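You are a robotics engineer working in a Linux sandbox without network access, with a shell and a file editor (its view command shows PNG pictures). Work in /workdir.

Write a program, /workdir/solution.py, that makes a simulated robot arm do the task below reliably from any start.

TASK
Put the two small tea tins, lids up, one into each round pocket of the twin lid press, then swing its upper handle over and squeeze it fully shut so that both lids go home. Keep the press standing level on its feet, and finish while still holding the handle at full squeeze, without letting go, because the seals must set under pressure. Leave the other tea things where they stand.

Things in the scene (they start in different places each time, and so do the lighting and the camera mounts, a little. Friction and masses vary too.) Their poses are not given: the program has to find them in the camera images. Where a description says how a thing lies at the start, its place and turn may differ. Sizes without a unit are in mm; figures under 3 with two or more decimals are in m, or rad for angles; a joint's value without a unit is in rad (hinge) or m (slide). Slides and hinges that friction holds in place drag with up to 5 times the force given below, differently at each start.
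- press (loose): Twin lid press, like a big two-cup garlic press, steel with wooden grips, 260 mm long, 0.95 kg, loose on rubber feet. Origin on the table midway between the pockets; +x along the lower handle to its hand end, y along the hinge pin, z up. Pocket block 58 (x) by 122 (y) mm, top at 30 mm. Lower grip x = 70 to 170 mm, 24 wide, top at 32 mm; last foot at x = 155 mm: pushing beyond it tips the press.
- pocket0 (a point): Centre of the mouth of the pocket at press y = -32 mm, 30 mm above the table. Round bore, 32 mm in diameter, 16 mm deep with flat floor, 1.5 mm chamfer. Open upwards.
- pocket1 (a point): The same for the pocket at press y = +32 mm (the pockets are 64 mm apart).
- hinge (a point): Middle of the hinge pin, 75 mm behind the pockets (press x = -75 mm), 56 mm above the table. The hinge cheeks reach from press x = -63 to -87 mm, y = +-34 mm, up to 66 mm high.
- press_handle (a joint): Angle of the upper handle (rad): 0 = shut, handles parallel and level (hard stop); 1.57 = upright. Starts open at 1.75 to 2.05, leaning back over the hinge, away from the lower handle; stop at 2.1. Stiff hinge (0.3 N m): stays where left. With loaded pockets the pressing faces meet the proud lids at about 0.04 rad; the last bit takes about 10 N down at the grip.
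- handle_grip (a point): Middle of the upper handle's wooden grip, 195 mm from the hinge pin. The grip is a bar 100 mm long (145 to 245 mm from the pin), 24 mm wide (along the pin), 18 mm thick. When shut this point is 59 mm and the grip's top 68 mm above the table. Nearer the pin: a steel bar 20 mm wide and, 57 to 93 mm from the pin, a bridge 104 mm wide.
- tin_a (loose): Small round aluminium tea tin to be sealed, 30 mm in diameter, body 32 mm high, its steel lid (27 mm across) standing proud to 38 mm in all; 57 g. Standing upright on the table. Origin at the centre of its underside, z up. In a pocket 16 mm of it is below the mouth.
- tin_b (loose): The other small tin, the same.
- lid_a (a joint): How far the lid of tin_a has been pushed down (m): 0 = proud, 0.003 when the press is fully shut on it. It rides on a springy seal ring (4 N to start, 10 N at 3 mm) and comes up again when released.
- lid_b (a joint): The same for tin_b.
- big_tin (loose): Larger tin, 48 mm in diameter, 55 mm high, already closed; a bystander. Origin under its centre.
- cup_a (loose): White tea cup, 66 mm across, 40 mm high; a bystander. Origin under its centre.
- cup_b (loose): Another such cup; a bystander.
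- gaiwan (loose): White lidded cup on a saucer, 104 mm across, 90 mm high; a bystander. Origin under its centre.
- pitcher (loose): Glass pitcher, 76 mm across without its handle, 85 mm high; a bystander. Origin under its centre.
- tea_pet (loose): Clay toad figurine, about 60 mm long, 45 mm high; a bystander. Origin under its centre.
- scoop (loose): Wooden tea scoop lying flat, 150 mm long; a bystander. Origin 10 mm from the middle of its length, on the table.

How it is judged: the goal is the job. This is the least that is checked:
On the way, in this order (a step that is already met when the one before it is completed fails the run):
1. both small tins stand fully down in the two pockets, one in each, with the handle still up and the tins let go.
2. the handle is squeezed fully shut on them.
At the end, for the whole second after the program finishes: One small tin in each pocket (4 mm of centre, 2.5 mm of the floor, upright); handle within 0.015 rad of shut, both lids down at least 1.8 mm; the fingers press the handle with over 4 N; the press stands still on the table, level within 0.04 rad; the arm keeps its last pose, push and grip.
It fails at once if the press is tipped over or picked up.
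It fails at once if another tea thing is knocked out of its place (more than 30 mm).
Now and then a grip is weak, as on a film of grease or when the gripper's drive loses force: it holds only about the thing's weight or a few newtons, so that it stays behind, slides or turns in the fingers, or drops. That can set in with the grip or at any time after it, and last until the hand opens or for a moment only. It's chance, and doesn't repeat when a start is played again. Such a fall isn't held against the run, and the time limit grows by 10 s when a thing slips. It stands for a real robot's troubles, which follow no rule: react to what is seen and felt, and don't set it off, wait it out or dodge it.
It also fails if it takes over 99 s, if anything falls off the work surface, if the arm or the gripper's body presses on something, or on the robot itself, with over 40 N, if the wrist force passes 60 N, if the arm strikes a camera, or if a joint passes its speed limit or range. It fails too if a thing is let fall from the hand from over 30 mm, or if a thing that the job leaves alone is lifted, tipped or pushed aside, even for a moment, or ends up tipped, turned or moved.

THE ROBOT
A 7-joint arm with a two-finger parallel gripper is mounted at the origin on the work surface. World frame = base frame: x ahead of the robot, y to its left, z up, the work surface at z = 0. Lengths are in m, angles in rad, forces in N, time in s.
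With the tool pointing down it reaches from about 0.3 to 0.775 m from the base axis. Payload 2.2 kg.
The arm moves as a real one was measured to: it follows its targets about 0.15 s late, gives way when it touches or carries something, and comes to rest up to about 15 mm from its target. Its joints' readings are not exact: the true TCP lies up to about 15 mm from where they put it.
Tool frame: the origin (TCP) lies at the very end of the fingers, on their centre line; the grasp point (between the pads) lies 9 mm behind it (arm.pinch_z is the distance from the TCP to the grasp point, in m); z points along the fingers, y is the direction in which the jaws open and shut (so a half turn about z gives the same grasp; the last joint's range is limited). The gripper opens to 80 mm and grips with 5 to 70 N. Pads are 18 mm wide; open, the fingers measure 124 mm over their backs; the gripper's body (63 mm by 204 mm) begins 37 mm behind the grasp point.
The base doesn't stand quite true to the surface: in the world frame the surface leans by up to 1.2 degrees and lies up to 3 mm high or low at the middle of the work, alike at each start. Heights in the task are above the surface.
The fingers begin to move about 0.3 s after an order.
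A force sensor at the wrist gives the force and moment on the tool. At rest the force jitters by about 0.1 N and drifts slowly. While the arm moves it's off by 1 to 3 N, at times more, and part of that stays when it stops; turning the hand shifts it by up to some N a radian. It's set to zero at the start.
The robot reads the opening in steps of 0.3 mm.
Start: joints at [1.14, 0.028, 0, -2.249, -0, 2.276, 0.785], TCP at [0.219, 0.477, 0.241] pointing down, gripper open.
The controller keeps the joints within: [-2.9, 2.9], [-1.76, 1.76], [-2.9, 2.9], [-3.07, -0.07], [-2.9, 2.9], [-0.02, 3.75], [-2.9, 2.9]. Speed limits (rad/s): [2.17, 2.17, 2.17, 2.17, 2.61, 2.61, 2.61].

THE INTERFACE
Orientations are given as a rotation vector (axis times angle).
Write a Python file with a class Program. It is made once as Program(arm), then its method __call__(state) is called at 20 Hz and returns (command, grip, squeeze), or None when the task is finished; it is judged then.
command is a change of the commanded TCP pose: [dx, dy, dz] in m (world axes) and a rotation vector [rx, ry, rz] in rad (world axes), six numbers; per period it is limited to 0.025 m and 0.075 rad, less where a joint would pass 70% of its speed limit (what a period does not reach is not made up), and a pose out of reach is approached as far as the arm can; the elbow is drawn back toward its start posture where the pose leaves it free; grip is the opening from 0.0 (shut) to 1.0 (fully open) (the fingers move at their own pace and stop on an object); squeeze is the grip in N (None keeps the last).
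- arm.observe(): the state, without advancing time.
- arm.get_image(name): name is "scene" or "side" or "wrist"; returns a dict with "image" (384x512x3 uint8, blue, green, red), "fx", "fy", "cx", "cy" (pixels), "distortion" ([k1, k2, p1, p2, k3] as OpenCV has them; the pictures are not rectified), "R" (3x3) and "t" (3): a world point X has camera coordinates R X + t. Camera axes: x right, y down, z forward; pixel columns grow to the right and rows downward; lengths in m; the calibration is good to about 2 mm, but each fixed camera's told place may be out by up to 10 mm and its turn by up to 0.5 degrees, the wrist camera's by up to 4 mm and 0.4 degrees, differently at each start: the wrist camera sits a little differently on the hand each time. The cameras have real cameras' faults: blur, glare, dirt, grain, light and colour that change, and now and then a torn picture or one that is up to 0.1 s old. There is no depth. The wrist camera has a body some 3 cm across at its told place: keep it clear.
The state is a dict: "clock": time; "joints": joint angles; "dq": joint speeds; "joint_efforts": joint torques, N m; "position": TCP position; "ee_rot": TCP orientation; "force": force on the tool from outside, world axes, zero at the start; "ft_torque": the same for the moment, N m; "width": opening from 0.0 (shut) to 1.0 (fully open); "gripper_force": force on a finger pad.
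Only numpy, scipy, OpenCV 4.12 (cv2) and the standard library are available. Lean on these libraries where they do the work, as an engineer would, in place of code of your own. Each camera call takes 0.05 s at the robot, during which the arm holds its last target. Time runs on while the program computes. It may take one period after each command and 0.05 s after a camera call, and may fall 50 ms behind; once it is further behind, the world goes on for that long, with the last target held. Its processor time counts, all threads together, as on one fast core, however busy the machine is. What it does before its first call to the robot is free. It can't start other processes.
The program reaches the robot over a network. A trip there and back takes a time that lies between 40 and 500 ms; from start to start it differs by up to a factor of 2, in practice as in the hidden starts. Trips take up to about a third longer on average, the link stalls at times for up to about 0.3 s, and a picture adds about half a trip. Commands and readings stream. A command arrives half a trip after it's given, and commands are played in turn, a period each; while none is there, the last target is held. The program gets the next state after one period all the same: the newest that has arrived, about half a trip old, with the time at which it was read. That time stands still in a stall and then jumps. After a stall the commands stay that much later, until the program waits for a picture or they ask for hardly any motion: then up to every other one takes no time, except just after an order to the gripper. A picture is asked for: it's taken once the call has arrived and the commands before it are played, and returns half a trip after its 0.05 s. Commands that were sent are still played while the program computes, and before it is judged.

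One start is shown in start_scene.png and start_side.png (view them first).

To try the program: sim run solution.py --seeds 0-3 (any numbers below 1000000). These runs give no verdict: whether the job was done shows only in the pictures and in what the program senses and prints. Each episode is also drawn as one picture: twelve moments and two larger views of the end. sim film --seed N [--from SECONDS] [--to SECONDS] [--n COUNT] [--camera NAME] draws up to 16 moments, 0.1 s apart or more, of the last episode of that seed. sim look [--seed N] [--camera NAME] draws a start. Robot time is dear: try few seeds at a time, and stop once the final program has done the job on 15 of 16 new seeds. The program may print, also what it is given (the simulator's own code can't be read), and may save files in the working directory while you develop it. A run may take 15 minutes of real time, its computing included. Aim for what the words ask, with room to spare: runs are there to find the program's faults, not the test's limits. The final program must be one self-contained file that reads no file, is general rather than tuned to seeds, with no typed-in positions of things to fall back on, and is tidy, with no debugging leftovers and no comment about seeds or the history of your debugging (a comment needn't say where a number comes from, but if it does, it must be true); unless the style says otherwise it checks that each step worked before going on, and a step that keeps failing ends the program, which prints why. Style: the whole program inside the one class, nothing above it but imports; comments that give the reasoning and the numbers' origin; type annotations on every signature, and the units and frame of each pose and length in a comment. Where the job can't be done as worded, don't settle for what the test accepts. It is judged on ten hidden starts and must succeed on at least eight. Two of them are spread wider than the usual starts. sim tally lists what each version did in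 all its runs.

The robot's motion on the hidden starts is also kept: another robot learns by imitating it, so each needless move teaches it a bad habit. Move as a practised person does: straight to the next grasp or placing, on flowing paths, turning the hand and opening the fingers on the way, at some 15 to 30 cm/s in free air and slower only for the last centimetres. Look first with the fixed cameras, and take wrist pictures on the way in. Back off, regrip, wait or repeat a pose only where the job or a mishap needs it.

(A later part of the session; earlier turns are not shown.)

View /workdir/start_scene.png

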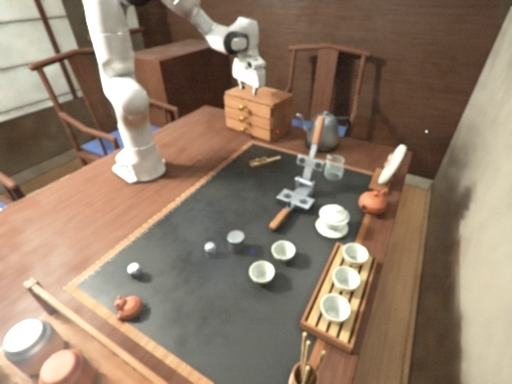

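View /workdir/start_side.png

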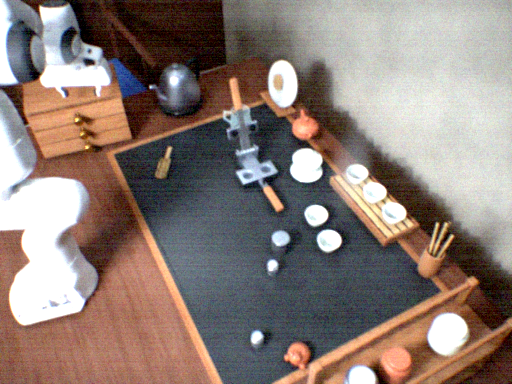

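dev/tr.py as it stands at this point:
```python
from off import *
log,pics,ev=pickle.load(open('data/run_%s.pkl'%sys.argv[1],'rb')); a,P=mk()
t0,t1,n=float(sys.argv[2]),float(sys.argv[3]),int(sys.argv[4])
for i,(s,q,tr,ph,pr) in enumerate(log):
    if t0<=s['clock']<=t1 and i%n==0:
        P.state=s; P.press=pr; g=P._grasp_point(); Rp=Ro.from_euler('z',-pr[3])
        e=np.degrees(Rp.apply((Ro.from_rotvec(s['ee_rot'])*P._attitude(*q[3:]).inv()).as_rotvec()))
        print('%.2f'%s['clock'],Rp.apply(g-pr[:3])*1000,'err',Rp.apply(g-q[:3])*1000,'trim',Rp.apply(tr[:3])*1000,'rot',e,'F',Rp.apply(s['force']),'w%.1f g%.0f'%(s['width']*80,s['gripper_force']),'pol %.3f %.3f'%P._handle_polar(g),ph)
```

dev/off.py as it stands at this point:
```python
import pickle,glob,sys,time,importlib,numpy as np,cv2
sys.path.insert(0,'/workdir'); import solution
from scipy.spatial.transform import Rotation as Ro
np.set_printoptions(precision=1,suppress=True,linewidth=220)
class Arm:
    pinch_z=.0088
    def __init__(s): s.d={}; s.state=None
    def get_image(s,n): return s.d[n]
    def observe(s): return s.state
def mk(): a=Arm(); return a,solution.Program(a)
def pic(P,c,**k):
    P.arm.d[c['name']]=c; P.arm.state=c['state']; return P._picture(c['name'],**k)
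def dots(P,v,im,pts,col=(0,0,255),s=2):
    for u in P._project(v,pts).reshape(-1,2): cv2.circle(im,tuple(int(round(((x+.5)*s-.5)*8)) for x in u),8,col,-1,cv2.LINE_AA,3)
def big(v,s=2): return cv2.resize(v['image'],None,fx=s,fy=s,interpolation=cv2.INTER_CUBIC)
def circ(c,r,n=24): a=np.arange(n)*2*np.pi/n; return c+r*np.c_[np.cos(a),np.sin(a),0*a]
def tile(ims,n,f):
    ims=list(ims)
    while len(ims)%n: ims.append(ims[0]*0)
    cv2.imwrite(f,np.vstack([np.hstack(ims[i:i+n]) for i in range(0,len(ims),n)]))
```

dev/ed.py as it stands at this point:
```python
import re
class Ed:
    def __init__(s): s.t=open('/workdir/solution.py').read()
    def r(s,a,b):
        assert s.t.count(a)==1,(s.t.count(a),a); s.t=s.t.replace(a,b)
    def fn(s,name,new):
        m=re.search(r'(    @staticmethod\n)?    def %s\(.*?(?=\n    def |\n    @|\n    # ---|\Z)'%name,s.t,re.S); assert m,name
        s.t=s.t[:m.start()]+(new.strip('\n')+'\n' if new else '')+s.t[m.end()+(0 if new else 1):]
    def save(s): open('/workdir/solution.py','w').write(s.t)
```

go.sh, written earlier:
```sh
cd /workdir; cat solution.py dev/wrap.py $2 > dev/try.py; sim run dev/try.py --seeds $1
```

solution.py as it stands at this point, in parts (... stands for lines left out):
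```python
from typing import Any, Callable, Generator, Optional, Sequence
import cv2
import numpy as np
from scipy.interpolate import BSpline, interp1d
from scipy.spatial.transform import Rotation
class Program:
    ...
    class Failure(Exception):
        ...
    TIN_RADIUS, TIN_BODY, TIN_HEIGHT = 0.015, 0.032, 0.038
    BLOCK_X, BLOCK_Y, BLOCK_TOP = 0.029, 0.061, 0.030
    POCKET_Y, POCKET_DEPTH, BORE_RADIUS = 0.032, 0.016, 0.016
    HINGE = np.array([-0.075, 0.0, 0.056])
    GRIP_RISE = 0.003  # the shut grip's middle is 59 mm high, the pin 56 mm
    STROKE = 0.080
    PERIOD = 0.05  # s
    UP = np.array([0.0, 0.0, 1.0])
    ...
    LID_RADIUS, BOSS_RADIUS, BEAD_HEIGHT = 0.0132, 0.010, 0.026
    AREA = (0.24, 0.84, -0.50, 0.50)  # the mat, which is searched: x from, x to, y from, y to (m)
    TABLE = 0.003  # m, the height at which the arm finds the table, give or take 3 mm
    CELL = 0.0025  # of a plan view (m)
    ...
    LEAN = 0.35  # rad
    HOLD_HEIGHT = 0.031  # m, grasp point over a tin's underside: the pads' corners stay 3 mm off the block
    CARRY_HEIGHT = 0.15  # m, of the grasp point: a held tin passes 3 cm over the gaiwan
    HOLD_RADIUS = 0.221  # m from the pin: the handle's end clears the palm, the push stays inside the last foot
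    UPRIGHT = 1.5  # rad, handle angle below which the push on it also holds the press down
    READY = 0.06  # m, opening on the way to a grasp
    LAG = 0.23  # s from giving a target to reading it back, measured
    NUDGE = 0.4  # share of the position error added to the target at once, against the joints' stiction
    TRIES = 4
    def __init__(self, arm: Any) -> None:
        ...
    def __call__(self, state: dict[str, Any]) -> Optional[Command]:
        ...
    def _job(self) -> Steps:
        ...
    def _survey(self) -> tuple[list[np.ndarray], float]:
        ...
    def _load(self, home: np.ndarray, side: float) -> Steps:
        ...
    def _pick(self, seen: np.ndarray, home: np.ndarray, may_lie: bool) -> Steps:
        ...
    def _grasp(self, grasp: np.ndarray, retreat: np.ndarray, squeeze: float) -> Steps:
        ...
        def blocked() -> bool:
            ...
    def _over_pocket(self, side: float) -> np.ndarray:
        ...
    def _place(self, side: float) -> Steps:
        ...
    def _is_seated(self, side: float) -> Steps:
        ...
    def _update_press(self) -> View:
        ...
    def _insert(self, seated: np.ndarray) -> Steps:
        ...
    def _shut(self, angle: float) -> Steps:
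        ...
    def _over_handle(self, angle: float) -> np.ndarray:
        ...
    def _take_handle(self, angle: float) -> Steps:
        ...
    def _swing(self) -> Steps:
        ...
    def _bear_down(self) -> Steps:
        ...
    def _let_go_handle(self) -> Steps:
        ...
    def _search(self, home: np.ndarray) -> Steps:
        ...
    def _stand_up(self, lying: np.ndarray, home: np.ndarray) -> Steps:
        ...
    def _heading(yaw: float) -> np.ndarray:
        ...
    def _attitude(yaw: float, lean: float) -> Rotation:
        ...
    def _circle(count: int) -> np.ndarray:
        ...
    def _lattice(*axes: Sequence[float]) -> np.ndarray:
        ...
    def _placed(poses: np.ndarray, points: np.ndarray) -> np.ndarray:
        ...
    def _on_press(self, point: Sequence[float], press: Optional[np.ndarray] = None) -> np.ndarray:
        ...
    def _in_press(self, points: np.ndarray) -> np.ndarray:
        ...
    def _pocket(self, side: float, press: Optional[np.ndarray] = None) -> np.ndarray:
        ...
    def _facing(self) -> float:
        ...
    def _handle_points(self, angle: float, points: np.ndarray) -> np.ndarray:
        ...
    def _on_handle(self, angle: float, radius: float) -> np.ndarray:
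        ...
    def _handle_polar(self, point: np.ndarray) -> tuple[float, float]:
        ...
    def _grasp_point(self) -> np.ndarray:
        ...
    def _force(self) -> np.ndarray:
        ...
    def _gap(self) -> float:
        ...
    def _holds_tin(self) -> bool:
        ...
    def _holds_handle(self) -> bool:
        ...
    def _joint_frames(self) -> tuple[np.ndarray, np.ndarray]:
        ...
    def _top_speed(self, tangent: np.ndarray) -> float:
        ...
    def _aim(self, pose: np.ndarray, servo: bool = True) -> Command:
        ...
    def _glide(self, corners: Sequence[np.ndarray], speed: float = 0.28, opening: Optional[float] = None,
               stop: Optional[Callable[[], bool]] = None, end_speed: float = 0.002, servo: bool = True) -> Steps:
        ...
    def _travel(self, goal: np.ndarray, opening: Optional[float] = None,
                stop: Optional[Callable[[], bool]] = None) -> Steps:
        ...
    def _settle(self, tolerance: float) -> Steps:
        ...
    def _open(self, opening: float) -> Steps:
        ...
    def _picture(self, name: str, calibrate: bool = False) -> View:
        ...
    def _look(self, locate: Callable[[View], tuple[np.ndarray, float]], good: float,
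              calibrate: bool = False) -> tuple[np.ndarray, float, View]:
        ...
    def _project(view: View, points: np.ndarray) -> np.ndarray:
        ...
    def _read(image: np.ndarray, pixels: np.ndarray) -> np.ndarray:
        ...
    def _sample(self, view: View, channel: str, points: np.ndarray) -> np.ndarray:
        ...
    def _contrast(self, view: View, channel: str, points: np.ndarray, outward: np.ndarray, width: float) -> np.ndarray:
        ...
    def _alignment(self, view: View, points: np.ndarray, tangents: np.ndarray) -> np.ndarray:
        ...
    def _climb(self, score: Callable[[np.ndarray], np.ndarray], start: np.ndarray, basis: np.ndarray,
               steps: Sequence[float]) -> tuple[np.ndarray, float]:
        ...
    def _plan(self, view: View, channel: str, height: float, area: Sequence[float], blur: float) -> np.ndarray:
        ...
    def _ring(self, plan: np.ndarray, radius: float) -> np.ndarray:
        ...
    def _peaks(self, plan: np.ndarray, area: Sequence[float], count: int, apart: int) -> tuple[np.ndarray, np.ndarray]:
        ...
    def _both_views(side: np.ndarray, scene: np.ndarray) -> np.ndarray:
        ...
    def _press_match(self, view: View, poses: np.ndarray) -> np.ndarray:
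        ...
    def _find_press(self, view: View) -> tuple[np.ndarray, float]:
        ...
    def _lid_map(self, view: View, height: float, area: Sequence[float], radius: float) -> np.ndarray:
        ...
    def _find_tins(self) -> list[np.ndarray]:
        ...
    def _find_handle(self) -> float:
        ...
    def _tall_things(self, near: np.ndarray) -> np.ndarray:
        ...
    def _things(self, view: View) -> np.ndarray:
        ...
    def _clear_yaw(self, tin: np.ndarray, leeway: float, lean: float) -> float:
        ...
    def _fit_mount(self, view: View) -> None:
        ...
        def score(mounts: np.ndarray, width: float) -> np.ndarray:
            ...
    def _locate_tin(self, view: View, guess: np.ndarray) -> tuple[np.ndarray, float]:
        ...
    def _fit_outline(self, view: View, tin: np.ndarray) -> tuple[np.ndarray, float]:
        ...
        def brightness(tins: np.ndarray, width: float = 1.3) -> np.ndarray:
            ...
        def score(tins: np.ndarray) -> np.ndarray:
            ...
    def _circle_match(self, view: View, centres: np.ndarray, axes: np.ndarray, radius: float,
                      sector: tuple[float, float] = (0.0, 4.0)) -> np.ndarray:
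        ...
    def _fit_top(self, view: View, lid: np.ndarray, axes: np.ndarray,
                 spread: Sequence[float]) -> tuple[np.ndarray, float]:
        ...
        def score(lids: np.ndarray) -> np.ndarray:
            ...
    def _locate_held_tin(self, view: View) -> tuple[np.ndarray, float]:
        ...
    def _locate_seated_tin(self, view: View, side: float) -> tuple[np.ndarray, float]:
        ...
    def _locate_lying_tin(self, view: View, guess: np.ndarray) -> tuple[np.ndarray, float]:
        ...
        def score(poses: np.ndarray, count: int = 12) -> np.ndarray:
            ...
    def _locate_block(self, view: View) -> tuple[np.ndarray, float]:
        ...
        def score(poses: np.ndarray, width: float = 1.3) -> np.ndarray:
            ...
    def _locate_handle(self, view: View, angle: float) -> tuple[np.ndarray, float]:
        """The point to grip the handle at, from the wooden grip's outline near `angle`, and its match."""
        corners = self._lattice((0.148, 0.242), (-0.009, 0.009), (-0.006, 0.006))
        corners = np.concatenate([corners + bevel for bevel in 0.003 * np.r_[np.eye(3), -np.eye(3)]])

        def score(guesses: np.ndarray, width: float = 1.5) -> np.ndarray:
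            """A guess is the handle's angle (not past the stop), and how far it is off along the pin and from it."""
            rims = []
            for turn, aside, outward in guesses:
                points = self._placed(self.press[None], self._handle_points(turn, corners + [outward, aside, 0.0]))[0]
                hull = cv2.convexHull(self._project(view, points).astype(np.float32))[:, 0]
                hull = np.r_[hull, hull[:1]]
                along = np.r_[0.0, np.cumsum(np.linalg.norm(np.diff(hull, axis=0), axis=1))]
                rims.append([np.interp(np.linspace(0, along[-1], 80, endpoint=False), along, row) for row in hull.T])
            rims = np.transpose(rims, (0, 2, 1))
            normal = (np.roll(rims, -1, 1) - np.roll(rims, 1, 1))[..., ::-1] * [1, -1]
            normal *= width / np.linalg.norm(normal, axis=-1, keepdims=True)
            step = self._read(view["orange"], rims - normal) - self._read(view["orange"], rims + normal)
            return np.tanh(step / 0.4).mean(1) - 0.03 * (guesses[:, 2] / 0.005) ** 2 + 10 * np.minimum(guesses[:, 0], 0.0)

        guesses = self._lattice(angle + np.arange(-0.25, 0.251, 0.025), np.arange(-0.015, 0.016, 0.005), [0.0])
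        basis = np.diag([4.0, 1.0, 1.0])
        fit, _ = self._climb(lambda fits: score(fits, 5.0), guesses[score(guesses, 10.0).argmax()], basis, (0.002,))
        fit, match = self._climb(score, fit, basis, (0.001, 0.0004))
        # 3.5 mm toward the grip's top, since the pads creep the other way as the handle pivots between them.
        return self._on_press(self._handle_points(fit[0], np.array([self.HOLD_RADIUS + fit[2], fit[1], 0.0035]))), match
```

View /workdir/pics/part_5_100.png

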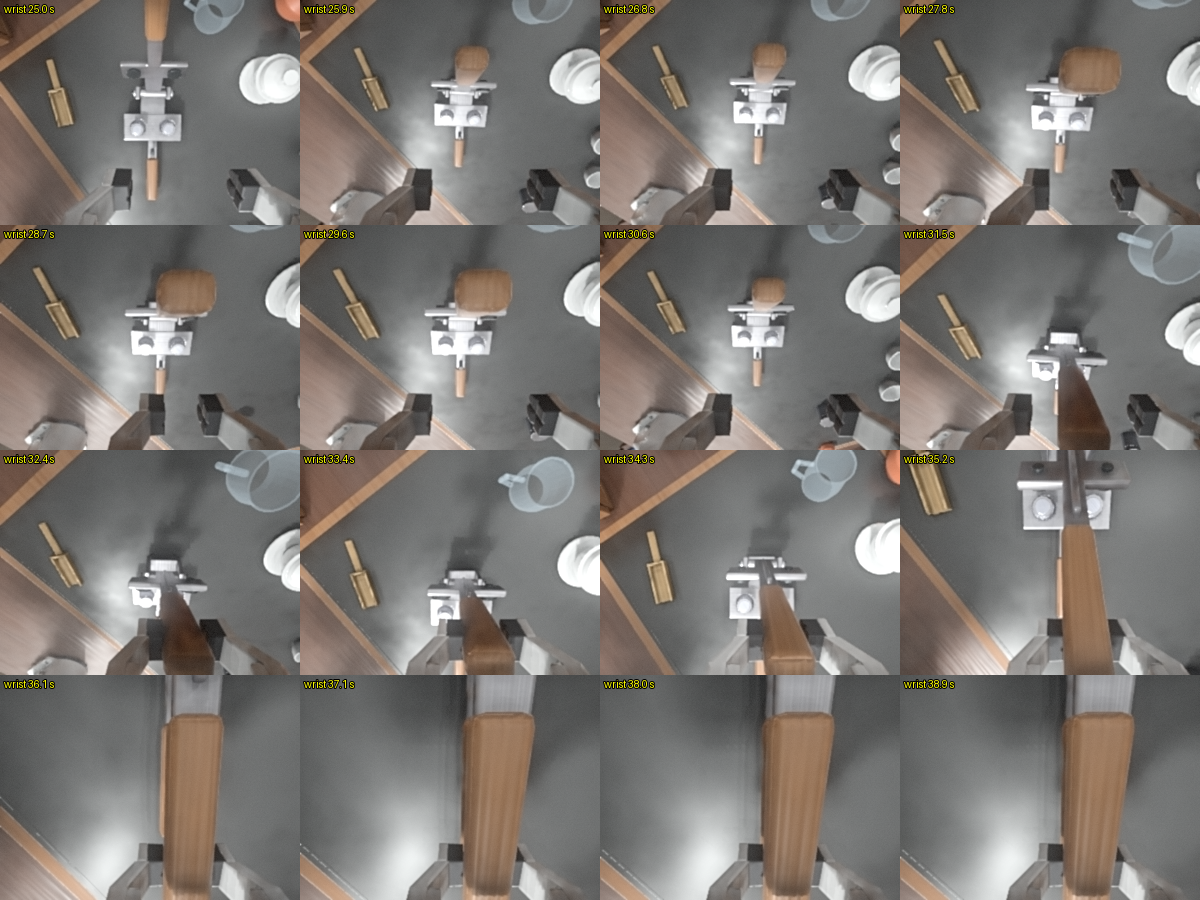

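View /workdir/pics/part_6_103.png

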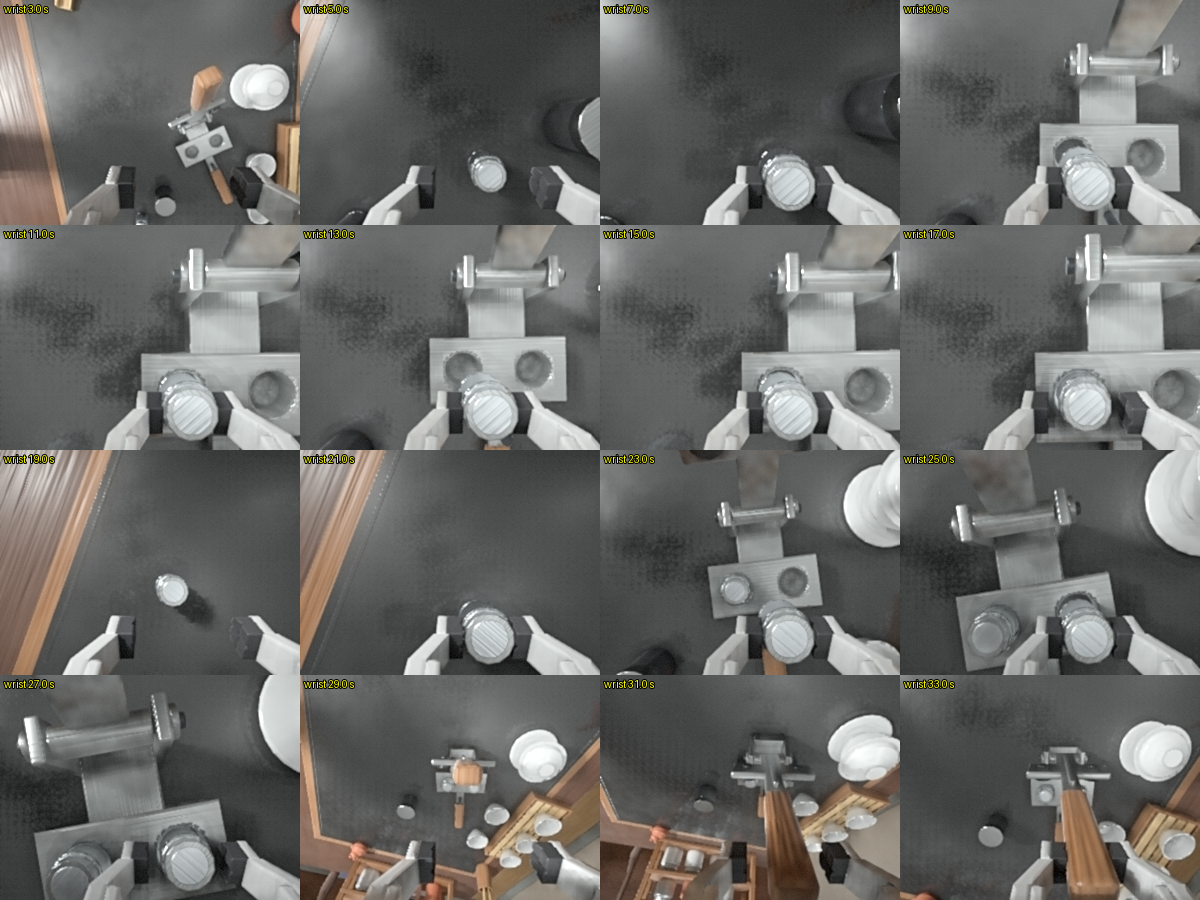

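```bash
cd /workdir; bash dev/go.sh 100,103
```

```text
seed 100: ran (39.26 s, 0.53 s of it while the program computed)
  peaks (forces smoothed over 0.04 s; joint_speed as a share of its limit): {'wrist_N': 26.8, 'joint_speed': 0.47}
  printed:
    0.5 _survey (([ 560. -265.    0.] [ 402.5 -392.5    0. ]) 1.700) 
    log 3459
    5.2 _locate_tin ([ 573.9 -265.     4.5] 0.939) 
    6.6 _pick True 
    9.3 _locate_block ([ 490.   155.     2.3 4112. ] 0.771) 
    9.3 _locate_held_tin ([-11.9   1.4  29.8] 0.015) [ -0.9  -1.4 -32.1]0.518
    11.9 _insert True [ 1.1  0.6 -5.6] T2.7
    12.7 _locate_seated_tin ([463.9 173.8  50.5] 0.495) [ -0.7 -32.2  -3.8]
    12.7 _is_seated True 
    15.8 _locate_tin ([ 411.1 -392.4    4.2] 0.860) 
    17.3 _pick True 
    20.3 _locate_block ([ 490.6  155.5    1.3 4112. ] 0.703) 
    20.3 _locate_held_tin ([-13.2   0.5  30.5] 0.035) [ -2.   -0.5 -33.1]0.668
    22.8 _insert True [-0.  -0.1 -1.5] T2.5
    23.6 _locate_seated_tin ([516.5 135.9  49.2] 0.492) [ 1.6 32.4 -4.1]
    23.6 _is_seated True 
    25.9 _locate_handle ([550.1 248.4 275.8] 0.093) polar(1.717 0.221)
    26.2 _locate_handle ([539.2 259.3 276.3] 0.098) polar(1.729 0.222)
    26.4 _locate_handle ([538.  257.6 275.6] 0.098) polar(1.721 0.221)
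    The grip on the handle did not hold; taking it again.
    29.2 _let_go_handle 1.735 
    30.2 _locate_handle ([588.5 301.3 249.5] 0.443) polar(2.039 0.217)
    36.2 _swing True polar (0.074 0.224) F[-0.4 -5.3  4.8] gap 22.9
    37.5 _bear_down True polar (-0.065 0.225) F[-7.  -2.7 25.7] gap 22.9
    Both tins are in, and the handle is held shut with 26 N.
seed 103: ran (34.67 s, 0.4 s of it while the program computed)
  peaks (forces smoothed over 0.04 s; joint_speed as a share of its limit): {'wrist_N': 26.78, 'joint_speed': 0.36}
  printed:
    0.4 _survey (([ 442.5 -235.     0. ] [ 347.5 -335.     0. ]) 2.060) 
    log 3460
    5.1 _locate_tin ([ 457.1 -257.3    1.2] 1.011) 
    6.5 _pick True 
    8.5 _locate_block ([  630.4   -59.3     6.8 -1231.5] 0.619) 
    8.5 _locate_held_tin ([-10.1   1.3  29.7] 0.000) [  0.7  -1.3 -31.4]0.541
    11.8 _insert True [ 1.6 -0.5 -6.5] T3.4
    12.5 _locate_seated_tin ([602.2 -70.6  52.8] 0.623) [  1.2 -30.3  -6. ]
    12.5 _is_seated True 
    15.0 _locate_tin ([ 357.9 -356.8    2.4] 0.964) 
    16.5 _pick True 
    19.4 _locate_block ([  630.    -58.9     7.8 -1228.5] 0.761) 
    19.4 _locate_held_tin ([-11.4   0.6  29.2] -0.005) [ -0.7  -0.6 -31.4]0.793
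    22.3 _insert True [ 0.5  0.4 -4.7] T2.9
    22.9 _locate_seated_tin ([660.7 -48.   55.7] 0.778) [-0.  32.6 -4.1]
    22.9 _is_seated True 
    25.7 _locate_handle ([573.8 104.8 261.2] 0.320) polar(2.018 0.220)
    31.4 _swing True polar (0.081 0.224) F[ 2.2 -5.6  3.7] gap 22.9
    33.0 _bear_down True polar (-0.050 0.226) F[-5.8 -0.3 25.3] gap 22.9
    Both tins are in, and the handle is held shut with 26 N.
seed 100 drawn, picture: /workdir/pics/film_69_100.png
seed 103 drawn, picture: /workdir/pics/film_69_103.png
2 run
```

```bash
cd /workdir; python3 dev/tr.py 3460 8.3 12 3 | cut -c1-150; cat > dev/t10.py <<'E'
from off import *
def load(P,c):
    P.arm.d['side']=c; P.arm.state=c['state']; return P._picture('side')
import glob
for f in sorted(glob.glob('data/run_*.pkl')):
    log,pics,ev=pickle.load(open(f,'rb')); a,P=mk()
    h=[e for e in ev if e[2]=='_locate_handle' and isinstance(e[3],tuple) and np.ndim(e[3][0])==1]
    if not h: continue
    e=h[-1] if '3459' in f else h[0]; P.press=pics[e[1]-1]['press']; true=P._handle_polar(e[3][0])[0]-.016
    a.d={'side':pics[1],'scene':pics[2]}; a.state=pics[1]['state']; tins,ang=P._survey()
    out=[]
    both=P.fixed
    for v in both:
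        P.fixed=[v]; out.append(P._find_handle())
    print(f,'true %.2f est %.2f side %.2f scene %.2f yaw %.0f'%(true,ang,*out,np.degrees(P.press[3])%360-360))
    if '3459' in f:
        ims=[]
        for v in both:
            im=big(v,2)
            for an,col in((1.7,(0,0,255)),(true,(0,255,0))): dots(P,v,im,P._placed(P.press_seen[None],P._handle_points(an,P._lattice((.15,.195,.24),(0,),(0,))))[0],col)
            ims.append(im)
        tile(ims,2,'pics/a.png')
E
python3 dev/t10.py
```

View /workdir/pics/a.png

```text
8.60 [ 11.5 -27.3  86.1] err [6.7 3.4 0.5] trim [2.5 1.3 0.7] rot [0.7 0.1 0.8] F [ 0.   0.2 -0.2] w28.0 g45 pol 0.302 0.092 _place//_insert/_glide
8.75 [ 11.4 -27.1  86.2] err [10.6  6.2  6.9] trim [2.4 1.3 0.6] rot [0.7 0.1 0.8] F [ 0.3 -0.3 -0.6] w28.0 g45 pol 0.304 0.092 _place//_insert/_glide
8.90 [  6.1 -28.9  83.2] err [5.4 4.4 7.6] trim [2.1 0.9 1.1] rot [0.3 0.5 0.9] F [-0.8  0.2  0.1] w28.0 g45 pol 0.289 0.086 _place//_insert
9.05 [  1.7 -32.3  78.2] err [0.9 1.  6.4] trim [1.9 0.5 1.2] rot [-0.1  0.7  0.9] F [-0.3  0.5 -0.5] w28.0 g45 pol 0.245 0.080 _place//_insert
9.20 [  1.3 -33.5  76.3] err [ 0.6 -0.2  8.2] trim [1.8 0.4 1.2] rot [-0.1  0.6  0.8] F [-0.1  0.  -0.7] w28.0 g45 pol 0.222 0.079 _place//_insert
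9.35 [  1.3 -34.2  73.5] err [ 0.6 -0.9  9.2] trim [1.7 0.7 1.2] rot [-0.1  0.4  0.6] F [-0.1 -0.1 -0.5] w28.0 g45 pol 0.188 0.078 _place//_insert
9.50 [  1.1 -34.1  69.5] err [ 0.4 -0.8  8.9] trim [1.6 0.9 1.1] rot [-0.1  0.3  0.5] F [ 0.1 -0.1 -0.8] w28.0 g45 pol 0.137 0.077 _place//_insert
9.65 [  0.7 -33.9  65.3] err [ 0.  -0.6  8.4] trim [1.6 1.1 1.1] rot [-0.1  0.2  0.4] F [-0.1  0.1 -0.8] w28.0 g45 pol 0.082 0.076 _place//_insert
9.80 [  0.6 -33.8  61.5] err [-0.1 -0.5  8.4] trim [1.7 1.3 1.1] rot [-0.1  0.1  0.3] F [-0.1 -0.3 -0.3] w28.0 g45 pol 0.033 0.076 _place//_insert
9.95 [  0.6 -34.   57.8] err [-0.1 -0.7  8.5] trim [1.7 1.5 1. ] rot [-0.1  0.   0.3] F [-0.4 -0.  -0.1] w28.0 g45 pol -0.016 0.076 _place//_insert
10.10 [  0.5 -34.   54.5] err [-0.2 -1.   7.5] trim [1.8 1.7 1. ] rot [-0.1 -0.1  0.2] F [ 0.  -1.1  7. ] w28.0 g45 pol -0.060 0.076 _place//_insert
10.25 [  0.6 -33.9  54.5] err [ 1.  -0.7  8.5] trim [1.8 1.7 1. ] rot [-0.  -0.   0.2] F [-0.1 -0.8  5.1] w28.0 g45 pol -0.059 0.076 _place//_insert
10.40 [  0.5 -33.9  54.5] err [1.1 1.5 9. ] trim [1.8 1.7 1. ] rot [-0.  -0.   0.2] F [ 0.3 -1.   5.6] w28.0 g45 pol -0.060 0.076 _place//_insert
10.55 [  0.3 -33.7  54.5] err [-2.1  2.8  9.2] trim [1.8 1.7 1. ] rot [-0.  -0.   0.1] F [ 0.5 -0.7  6.1] w28.0 g45 pol -0.060 0.075 _place//_insert
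10.70 [  0.6 -33.8  54.4] err [-4.  -0.7  9.2] trim [1.8 1.7 1. ] rot [-0.   0.1  0.1] F [-1.   0.7  6.1] w28.0 g45 pol -0.061 0.076 _place//_insert
10.85 [  1.8 -34.4  54.4] err [ 0.3 -5.5  9.3] trim [1.8 1.7 1. ] rot [ 0.   0.1 -0. ] F [-1.1  0.2  6.3] w28.0 g45 pol -0.060 0.077 _place//_insert
11.00 [  2.3 -34.3  54.5] err [ 6.2 -3.3  9.5] trim [1.8 1.7 1. ] rot [ 0.  0. -0.] F [ 0.1 -1.3  5.9] w28.0 g45 pol -0.059 0.077 _place//_insert
11.15 [  0.1 -31.8  53.4] err [3.6 4.7 9.7] trim [1.8 1.7 1. ] rot [ 0.1 -0.1  0. ] F [1.9 1.1 0.4] w28.0 g45 pol -0.074 0.075 _place//_insert
11.30 [ -0.  -31.3  47.8] err [-1.6  2.1  7.8] trim [1.8 1.7 1. ] rot [ 0.2 -0.4 -0. ] F [ 3.1  1.5 -0.2] w28.0 g45 pol -0.149 0.075 _place//_insert
11.45 [  1.1 -32.1  45. ] err [-0.8  0.6  8.8] trim [1.8 1.7 1. ] rot [ 0.2 -0.4 -0.2] F [ 0.9  2.3 -0.1] w28.0 g45 pol -0.182 0.077 _place//_insert
11.60 [  1.5 -32.3  43. ] err [-0.6 -0.5 10.5] trim [1.8 1.7 1. ] rot [ 0.3 -0.5 -0.3] F [ 0.3  2.6 -0.1] w28.0 g45 pol -0.207 0.078 _place//_insert
11.75 [  1.5 -32.2  39.5] err [-0.7 -1.2 10.8] trim [1.8 1.7 1. ] rot [ 0.3 -0.5 -0.4] F [0.5 2.2 0.5] w28.0 g45 pol -0.251 0.078 _place//_insert
11.90 [  1.7 -32.   38.8] err [-0.5 -1.  -0. ] trim [1.8 1.7 1. ] rot [ 0.3 -0.5 -0.4] F [-0.8 -1.7  7. ] w28.0 g46 pol -0.258 0.079 _place/_open
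data/run_1311.pkl true 1.99 est 2.05 side 2.04 scene 2.10 yaw -79
data/run_1312.pkl true 1.97 est 1.99 side 1.92 scene 2.01 yaw -104
data/run_13125.pkl true 1.97 est 1.99 side 1.92 scene 2.01 yaw -104
data/run_13126.pkl true 1.90 est 1.90 side 1.91 scene 1.89 yaw -101
data/run_13128.pkl true 1.85 est 1.85 side 1.88 scene 1.82 yaw -94
data/run_1313.pkl true 1.90 est 1.90 side 1.91 scene 1.89 yaw -101
data/run_18683.pkl true 1.91 est 1.99 side 1.89 scene 1.99 yaw -110
data/run_19836.pkl true 1.98 est 2.04 side 2.04 scene 2.09 yaw -58
data/run_19837.pkl true 2.01 est 2.07 side 2.07 scene 1.90 yaw -76
data/run_19840.pkl true 1.74 est 1.77 side 1.79 scene 1.76 yaw -94
data/run_28810.pkl true 1.84 est 1.86 side 1.86 scene 1.93 yaw -48
data/run_28811.pkl true 1.83 est 1.90 side 1.93 scene 1.86 yaw -96
data/run_28813.pkl true 1.92 est 1.97 side 2.05 scene 1.95 yaw -96
data/run_28814.pkl true 1.90 est 1.94 side 1.92 scene 2.10 yaw -76
data/run_3459.pkl true 2.02 est 1.70 side 1.70 scene 2.09 yaw -123
data/run_3460.pkl true 2.00 est 2.06 side 2.07 scene 1.73 yaw -71
data/run_4613.pkl true 1.90 est 1.99 side 1.89 scene 1.99 yaw -110
data/run_4614.pkl true 1.75 est 1.76 side 1.76 scene 1.70 yaw -84
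data/run_4615.pkl true 1.96 est 2.06 side 2.03 scene 2.10 yaw -89
data/run_9133.pkl true 1.85 est 1.85 side 1.88 scene 1.82 yaw -94
```

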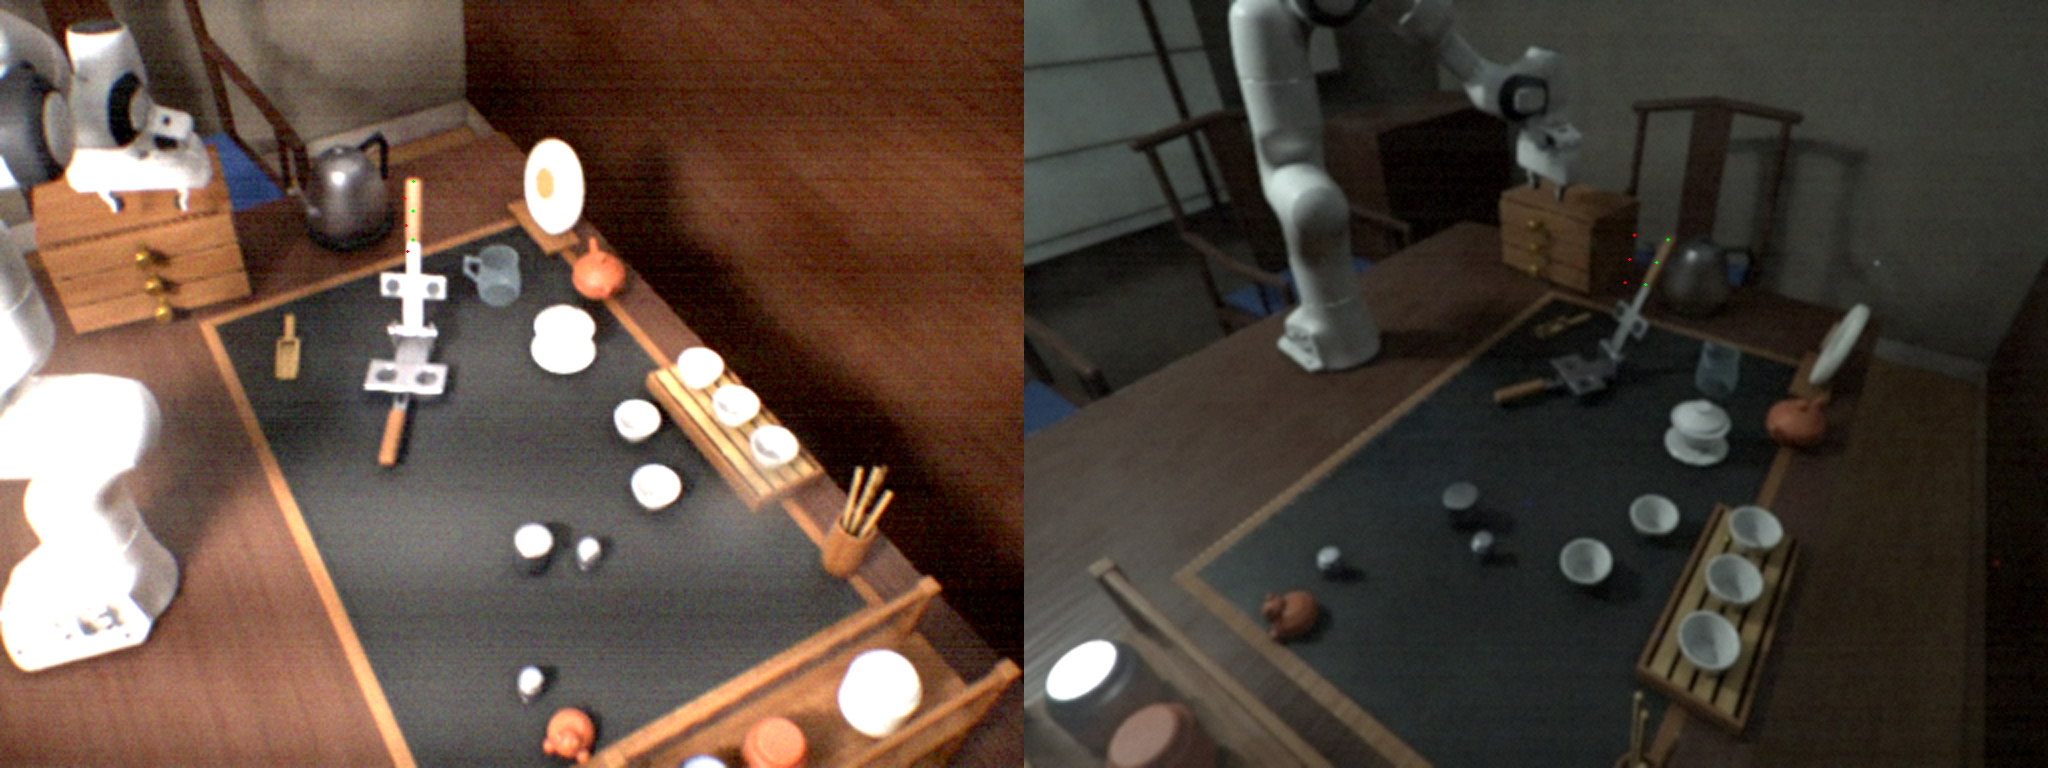

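```bash
cd /workdir; cat > dev/t11.py <<'E'
from off import *
import glob
rows=[]
for f in sorted(glob.glob('data/run_*.pkl')):
    log,pics,ev=pickle.load(open(f,'rb')); a,P=mk()
    if not any(e[2]=='_locate_seated_tin' for e in ev): continue
    for j,e in enumerate(ev):
        if e[2]=='_insert' and e[3] is True:
            h=[x for x in ev[:j] if x[2]=='_locate_held_tin'][-1]; hang,tilt=h[3]
            if abs(tilt)>.1: continue
            seg=log[h[0]:e[0]]; P.press=seg[-1][4]; yaw=seg[-1][1][3]; Rh=Ro.from_euler('z',-yaw)
            side=np.sign(Ro.from_euler('z',-P.press[3]).apply(seg[-1][1][:3]-P.press[:3])[1]); pk=P._pocket(side)
            T=[];F=[]
            for s,q,tr,ph,pr in seg:
                P.state=s; T.append(Rh.apply(P._grasp_point()+Ro.from_rotvec(s['ee_rot']).apply(hang)-pk)*1e3); F.append(Rh.apply(s['force']))
            T,F=np.array(T),np.array(F); F-=F[(T[:,2]>18)&(T[:,2]<30)].mean(0)
            top=np.argmax(T[:,2]<16); m=(T[:,2]<6)&(F[:,2]<2)
            if not m.any(): continue
            print(f[9:14],int(side),'hang',P._attitude(0.,.35).apply(hang)*1e3,'mouth',T[top,:2],'inside',T[m].mean(0)[:2],'F',F[m].mean(0)[:2],'floor %.1f maxFz@rim %.1f'%(T[-1,2],F[(T[:,2]>7),2].max()),'pz %.1f'%(P.press[2]*1e3))
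            rows.append(np.r_[side,T[top,:2],T[m].mean(0)[:2],F[m].mean(0)[:2],hang[1]*1e3,T[-1,2]])
r=np.array(rows); np.set_printoptions(precision=2)
for s in(-1,1): print(s,r[r[:,0]==s].mean(0),r[r[:,0]==s].std(0))
E
python3 dev/t11.py
```

```bash
cd /workdir; cat > /tmp/e.py <<'E'
import sys; sys.path.insert(0,'dev')
from ed import Ed
e=Ed()
e.fn('_find_handle','''
    def _find_handle(self) -> float:
        """About the open handle's angle: where the fixed views show a bright bar that turns orange at the grip.

        Wooden furniture behind it can mislead, so the result is kept to the middle of the range, from
        where the wrist camera sees the handle wherever it is.
        """
        radii = np.arange(0.105, 0.241, 0.009)
        angles = np.arange(1.7, 2.105, 0.01)
        scores = np.zeros(len(angles))
        for view in self.fixed:
            for i, angle in enumerate(angles):
                bar = self._placed(self.press_seen[None], self._handle_points(angle, np.outer(radii, [1, 0, 0])))[0]
                aside = np.cross(bar[-1] - bar[0], bar[0] - view["eye"])
                strip = bar + np.array([-0.022, 0.0, 0.022])[:, None, None] * aside / np.linalg.norm(aside)
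                light, orange = self._sample(view, "light", strip), self._sample(view, "orange", strip)[1]
                scores[i] += (np.tanh((light[1] - light[[0, 2]].max(0)) / 0.3).mean()
                              + 0.5 * np.tanh((orange[radii > 0.15].mean() - orange[radii < 0.14].mean()) / 0.4))
        return float(np.clip(angles[scores.argmax()], 1.6, 2.2))
''')
e.save()
E
python3 /tmp/e.py; python3 dev/t10.py
```

```text
Traceback (most recent call last):
  File "/workdir/dev/t11.py", line 22, in <module>
    for s in(-1,1): print(s,r[r[:,0]==s].mean(0),r[r[:,0]==s].std(0))
                              ~^^^^^
IndexError: too many indices for array: array is 1-dimensional, but 2 were indexed
```

```text
data/run_1311.pkl true 1.99 est 2.10 side 2.10 scene 1.70 yaw -79
data/run_1312.pkl true 1.97 est 1.91 side 1.84 scene 1.92 yaw -104
data/run_13125.pkl true 1.97 est 1.91 side 1.84 scene 1.92 yaw -104
data/run_13126.pkl true 1.90 est 1.87 side 2.05 scene 1.83 yaw -101
data/run_13128.pkl true 1.85 est 2.10 side 2.10 scene 2.09 yaw -94
data/run_1313.pkl true 1.90 est 1.87 side 2.05 scene 1.83 yaw -101
data/run_18683.pkl true 1.91 est 1.93 side 1.90 scene 1.93 yaw -110
data/run_19836.pkl true 1.98 est 2.05 side 2.05 scene 2.10 yaw -58
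data/run_19837.pkl true 2.01 est 2.05 side 2.10 scene 1.70 yaw -76
data/run_19840.pkl true 1.74 est 1.76 side 1.79 scene 2.10 yaw -94
data/run_28810.pkl true 1.84 est 1.92 side 1.87 scene 2.10 yaw -48
data/run_28811.pkl true 1.83 est 1.70 side 1.70 scene 1.87 yaw -96
data/run_28813.pkl true 1.92 est 1.91 side 1.93 scene 1.85 yaw -96
data/run_28814.pkl true 1.90 est 1.92 side 1.96 scene 1.84 yaw -76
data/run_3459.pkl true 2.02 est 2.05 side 1.82 scene 2.04 yaw -123
data/run_3460.pkl true 2.00 est 1.82 side 1.82 scene 1.85 yaw -71
data/run_4613.pkl true 1.90 est 1.93 side 1.90 scene 1.93 yaw -110
data/run_4614.pkl true 1.75 est 1.99 side 1.95 scene 2.10 yaw -84
data/run_4615.pkl true 1.96 est 1.95 side 2.10 scene 1.93 yaw -89
data/run_9133.pkl true 1.85 est 2.10 side 2.10 scene 2.09 yaw -94
```

```bash
cd /workdir; cat > /tmp/e.py <<'E'
import sys; sys.path.insert(0,'dev')
from ed import Ed
e=Ed()
e.fn('_find_handle','''
    def _find_handle(self) -> float:
        """About the open handle's angle: where the fixed views show an orange bar, with none beside it or past its end.

        Wooden furniture behind it can mislead, and the estimate tends to be 0.04 rad high. So it is kept to
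        1.8 to 1.96 rad, from over where the wrist camera sees the handle in nearly all of its range.
        """
        bar = self._lattice(np.linspace(0.15, 0.24, 16), (-0.005, 0.005), (0.0,))
        beside = np.r_[bar * [1, 5, 1], self._lattice((0.125, 0.135, 0.255, 0.265), (-0.005, 0.0, 0.005), (0.0,))]
        angles = np.arange(1.74, 2.09, 0.01)
        scores = np.zeros(len(angles))
        for points, sign in ((bar, 1.0), (beside, -1.0)):
            world = np.array([self._placed(self.press_seen[None], self._handle_points(a, points))[0] for a in angles])
            scores += sign * sum(self._sample(view, "orange", world).mean(1) for view in self.fixed)
        return float(np.clip(angles[scores.argmax()] - 0.04, 1.8, 1.96))
''')
e.r("angle + np.arange(-0.25, 0.251, 0.025)","angle + np.arange(-0.25, 0.326, 0.025)")
e.save()
E
python3 /tmp/e.py; python3 dev/t10.py; cat > dev/t12.py <<'E'
from off import *
import glob
def load(P,c):
    P.arm.d['side']=c; P.arm.state=c['state']; return P._picture('side')
for f in sorted(glob.glob('data/run_*.pkl')):
    log,pics,ev=pickle.load(open(f,'rb')); a,P=mk()
    for e in [e for e in ev if e[2]=='_locate_handle' and isinstance(e[3],tuple) and np.ndim(e[3][0])==1]:
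        c=pics[e[1]-1]; P.press=c['press']; v=load(P,c); was=P._handle_polar(e[3][0])[0]; out=[]
        for g in ((1.8,1.96) if was>1.5 else (max(was-.15,.02),was+.15)):
            t=time.process_time(); p,m=P._locate_handle(v,g); out+=[P._handle_polar(p)[0],m]
        print(f[9:14],'was %.3f %.2f'%(was,e[3][1]),'now %.3f %.2f | %.3f %.2f'%tuple(out),'t %.2f'%(time.process_time()-t))
E
python3 dev/t12.py; sed -i "s/e\[3\] is True/bool(e[3])/" dev/t11.py; python3 dev/t11.py
```

```text
data/run_1311.pkl true 1.99 est 1.96 side 1.96 scene 1.96 yaw -79
data/run_1312.pkl true 1.97 est 1.95 side 1.88 scene 1.96 yaw -104
data/run_13125.pkl true 1.97 est 1.95 side 1.88 scene 1.96 yaw -104
data/run_13126.pkl true 1.90 est 1.86 side 1.87 scene 1.85 yaw -101
data/run_13128.pkl true 1.85 est 1.81 side 1.84 scene 1.80 yaw -94
data/run_1313.pkl true 1.90 est 1.86 side 1.87 scene 1.85 yaw -101
data/run_18683.pkl true 1.91 est 1.95 side 1.85 scene 1.95 yaw -110
data/run_19836.pkl true 1.98 est 1.96 side 1.96 scene 1.96 yaw -58
data/run_19837.pkl true 2.01 est 1.96 side 1.96 scene 1.86 yaw -76
data/run_19840.pkl true 1.74 est 1.80 side 1.80 scene 1.80 yaw -94
data/run_28810.pkl true 1.84 est 1.82 side 1.82 scene 1.89 yaw -48
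data/run_28811.pkl true 1.83 est 1.86 side 1.89 scene 1.82 yaw -96
data/run_28813.pkl true 1.92 est 1.93 side 1.96 scene 1.91 yaw -96
data/run_28814.pkl true 1.90 est 1.90 side 1.88 scene 1.96 yaw -76
data/run_3459.pkl true 2.02 est 1.96 side 1.80 scene 1.96 yaw -123
data/run_3460.pkl true 2.00 est 1.96 side 1.96 scene 1.80 yaw -71
data/run_4613.pkl true 1.90 est 1.95 side 1.85 scene 1.95 yaw -110
data/run_4614.pkl true 1.75 est 1.80 side 1.80 scene 1.80 yaw -84
data/run_4615.pkl true 1.96 est 1.96 side 1.96 scene 1.96 yaw -89
data/run_9133.pkl true 1.85 est 1.81 side 1.84 scene 1.80 yaw -94
1311. was 2.005 0.32 now 2.005 0.32 | 2.006 0.32 t 0.04
1312. was 1.987 0.31 now 1.987 0.31 | 1.986 0.31 t 0.05
13125 was 1.981 0.31 now 1.981 0.31 | 1.982 0.31 t 0.05
13126 was 1.912 0.42 now 1.912 0.42 | 1.913 0.42 t 0.03
13128 was 1.867 0.49 now 1.867 0.49 | 1.868 0.49 t 0.03
1313. was 1.912 0.42 now 1.912 0.42 | 1.913 0.42 t 0.04
18683 was 1.927 0.46 now 1.924 0.46 | 1.924 0.46 t 0.04
18683 was 0.016 0.45 now 0.016 0.45 | 0.016 0.45 t 0.04
19836 was 1.992 0.10 now 1.992 0.10 | 1.993 0.10 t 0.03
19836 was 1.994 0.11 now 1.994 0.11 | 1.993 0.11 t 0.03
19836 was 1.991 0.11 now 1.995 0.11 | 1.994 0.11 t 0.03
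19837 was 2.024 0.24 now 2.028 0.24 | 2.043 0.21 t 0.03
19840 was 1.755 0.11 now 1.755 0.11 | 1.755 0.11 t 0.04
19840 was 1.752 0.13 now 1.752 0.13 | 1.752 0.13 t 0.03
19840 was 1.751 0.13 now 1.753 0.13 | 1.753 0.13 t 0.03
28810 was 1.856 0.51 now 1.863 0.49 | 1.856 0.51 t 0.04
28811 was 1.843 0.37 now 1.843 0.37 | 1.870 0.37 t 0.04
28813 was 1.933 0.48 now 1.934 0.47 | 1.931 0.47 t 0.04
28814 was 1.914 0.45 now 1.913 0.45 | 1.914 0.45 t 0.03
3459. was 1.717 0.09 now 2.040 0.46 | 2.042 0.46 t 0.03
3459. was 1.729 0.10 now 2.039 0.47 | 2.041 0.48 t 0.04
3459. was 1.721 0.10 now 2.040 0.48 | 2.040 0.48 t 0.04
3459. was 2.039 0.44 now 2.039 0.44 | 2.040 0.44 t 0.04
3460. was 2.018 0.32 now 2.033 0.31 | 2.018 0.32 t 0.04
4613. was 1.920 0.47 now 1.921 0.47 | 1.922 0.47 t 0.04
4613. was -0.151 0.28 now 0.027 0.43 | 0.027 0.42 t 0.05
4613. was -0.153 0.24 now 0.016 0.52 | 0.016 0.52 t 0.03
4613. was -0.168 0.29 now 0.016 0.49 | 0.017 0.48 t 0.04
4614. was 1.770 0.44 now 1.782 0.47 | 1.770 0.44 t 0.04
4614. was 0.573 0.59 now 0.607 0.56 | 0.607 0.56 t 0.05
4615. was 1.976 0.33 now 1.978 0.33 | 1.976 0.33 t 0.03
4615. was 0.057 0.34 now 0.057 0.34 | 0.057 0.34 t 0.03
9133. was 1.865 0.50 now 1.865 0.50 | 1.860 0.50 t 0.04
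1311. 1 hang [ -1.8  -0.8 -34.5] mouth [-0.3  0.9] inside [0.  0.7] F [-0.1 -0.1] floor -2.8 maxFz@rim 0.5 pz 0.7
1312. 1 hang [ -2.   -0.9 -36.3] mouth [-0.2  0.5] inside [ 0.3 -0. ] F [-0.1 -0.1] floor -2.3 maxFz@rim 0.9 pz 1.8
13125 -1 hang [ -0.5  -1.2 -33.9] mouth [-0.   0.7] inside [-0.4 -0.2] F [-0.1  0.3] floor -5.3 maxFz@rim 0.6 pz 2.4
13125 1 hang [ -1.7  -1.  -35. ] mouth [-0.4  0.6] inside [-0.4  0.2] F [-0.1 -0.2] floor -2.6 maxFz@rim 0.7 pz 2.0
13126 -1 hang [ -1.   -0.2 -30.2] mouth [-0.5  1.1] inside [0.2 0.2] F [-0.3 -0.6] floor -3.7 maxFz@rim 6.5 pz 7.5
13126 1 hang [ -1.6  -0.2 -30.2] mouth [-0.7  0.7] inside [-0.6  0.6] F [0. 0.] floor -3.1 maxFz@rim 1.1 pz 8.1
13128 -1 hang [  0.1  -0.2 -33.2] mouth [-1.5  0.3] inside [0.1 0.3] F [0.2 0. ] floor -4.4 maxFz@rim 0.4 pz 4.8
13128 1 hang [ -1.8  -0.2 -32.8] mouth [-1.3 -0.1] inside [0.2 0.3] F [-0.   0.2] floor -3.0 maxFz@rim 0.5 pz 5.0
1313. 1 hang [ -5.   -0.1 -41.8] mouth [0.1 1.5] inside [-0.5  0.8] F [-0.4 -0.8] floor -3.3 maxFz@rim 5.2 pz 8.0
18683 -1 hang [ -0.9  -1.  -32.4] mouth [-0.7 -0. ] inside [ 1.  -0.2] F [-0.   0.1] floor -4.1 maxFz@rim 0.8 pz 1.5
18683 1 hang [ -1.3  -0.6 -32.1] mouth [0.6 0.3] inside [0.3 0.6] F [-0.  -0.2] floor -2.0 maxFz@rim 0.7 pz 0.9
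19836 -1 hang [ -0.3  -0.3 -32.4] mouth [-0.9  0.9] inside [-0.5 -1.8] F [-0.8 -1. ] floor -2.1 maxFz@rim 10.9 pz 2.9
19837 -1 hang [ -1.2  -1.2 -35. ] mouth [-0.6  0.7] inside [-0.2  0.1] F [-0.1 -0.2] floor -4.5 maxFz@rim 0.8 pz 1.9
19840 -1 hang [ -0.7  -0.8 -32.1] mouth [-0.4  0.4] inside [-0.9 -0.2] F [-0.1  0.2] floor -7.1 maxFz@rim 0.8 pz 2.5
28810 -1 hang [ -0.9  -1.2 -31.6] mouth [-0.4  0.6] inside [ 0.9 -0.8] F [-0.3 -0.2] floor -2.7 maxFz@rim 5.5 pz 1.8
28810 1 hang [ -2.1  -0.9 -33.4] mouth [0.4 0.6] inside [0.1 0.5] F [ 0.1 -0.2] floor -3.7 maxFz@rim 0.6 pz 3.4
28811 -1 hang [ -0.8  -0.2 -30.5] mouth [-1.4  0.9] inside [-0.5 -0.1] F [ 0.2 -0.1] floor -3.9 maxFz@rim 2.1 pz 6.5
28811 1 hang [ -1.9  -0.2 -33.1] mouth [-1.2  0. ] inside [0.2 0.4] F [0.1 0. ] floor -3.3 maxFz@rim 0.9 pz 6.3
28813 -1 hang [ -1.   -0.9 -31.6] mouth [-1.   0.4] inside [0.1 0.7] F [ 0.1 -0. ] floor -5.2 maxFz@rim 0.6 pz 2.5
28813 1 hang [  0.  -0. -32.] mouth [-0.9  0.4] inside [-0.1  1.5] F [0.1 0.1] floor -3.6 maxFz@rim 0.6 pz -1.1
28814 -1 hang [ -1.9  -0.5 -33.1] mouth [-0.1  0.6] inside [0.5 0. ] F [-0.1 -0. ] floor -3.8 maxFz@rim 0.6 pz 2.5
28814 1 hang [ -3.   -1.1 -23.6] mouth [-0.7  0.8] inside [-0.3 -0.9] F [-0.7 -0.6] floor 2.5 maxFz@rim 5.0 pz 1.3
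3459. -1 hang [ -0.9  -1.4 -32.1] mouth [-0.7  0.5] inside [ 0.3 -0. ] F [ 0.2 -0.1] floor -5.5 maxFz@rim 0.5 pz 2.3
3459. 1 hang [ -2.   -0.5 -33.1] mouth [-0.4 -0.4] inside [-0.5  0.2] F [ 0. -0.] floor -1.6 maxFz@rim 0.6 pz 1.3
3460. -1 hang [  0.7  -1.3 -31.4] mouth [0.2 0.6] inside [-0.5 -1.5] F [-1.3 -2.2] floor -6.5 maxFz@rim 7.6 pz 6.8
3460. 1 hang [ -0.7  -0.6 -31.4] mouth [-0.2  0.3] inside [ 0.5 -0.4] F [-0.3 -1.3] floor -4.6 maxFz@rim 6.4 pz 7.8
4613. -1 hang [ -1.   -0.8 -32.7] mouth [-0.7 -0.1] inside [ 0.9 -0.1] F [0.  0.1] floor -3.7 maxFz@rim 0.8 pz 1.7
4613. 1 hang [ -1.4  -0.5 -33.8] mouth [-0.3  0.4] inside [0.1 0.6] F [-0.1 -0.1] floor -1.3 maxFz@rim 0.5 pz 0.9
4614. -1 hang [ -3.5  -0.6 -32.3] mouth [0.5 0.2] inside [-0.3 -0.9] F [-0.4 -0.4] floor -2.2 maxFz@rim 4.2 pz 0.5
4614. 1 hang [ -1.2  -1.2 -34.2] mouth [0.  1.4] inside [ 0.2 -0.2] F [-0.3 -0.6] floor -3.9 maxFz@rim 8.2 pz 2.5
4615. -1 hang [ -1.6  -0.6 -35.3] mouth [-0.1 -0.2] inside [0.6 0.1] F [-0.2 -0.1] floor -3.3 maxFz@rim 0.6 pz 1.0
4615. 1 hang [ -2.7   0.1 -36.1] mouth [-0.8  0.5] inside [-0.7  0.6] F [ 0.2 -0.1] floor -2.3 maxFz@rim 0.5 pz 1.8
9133. 1 hang [ -2.2  -0.1 -32.4] mouth [-1.1 -0. ] inside [0.  0.3] F [0.2 0.1] floor -3.1 maxFz@rim 0.8 pz 5.1
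-1 [-1.   -0.52  0.48  0.08 -0.28 -0.18 -0.27  0.78 -4.25] [0.   0.52 0.35 0.56 0.63 0.38 0.59 0.4  1.38]
1 [ 1.   -0.44  0.5  -0.07  0.34 -0.08 -0.24  0.52 -2.58] [0.   0.53 0.48 0.36 0.53 0.23 0.37 0.41 1.52]
```

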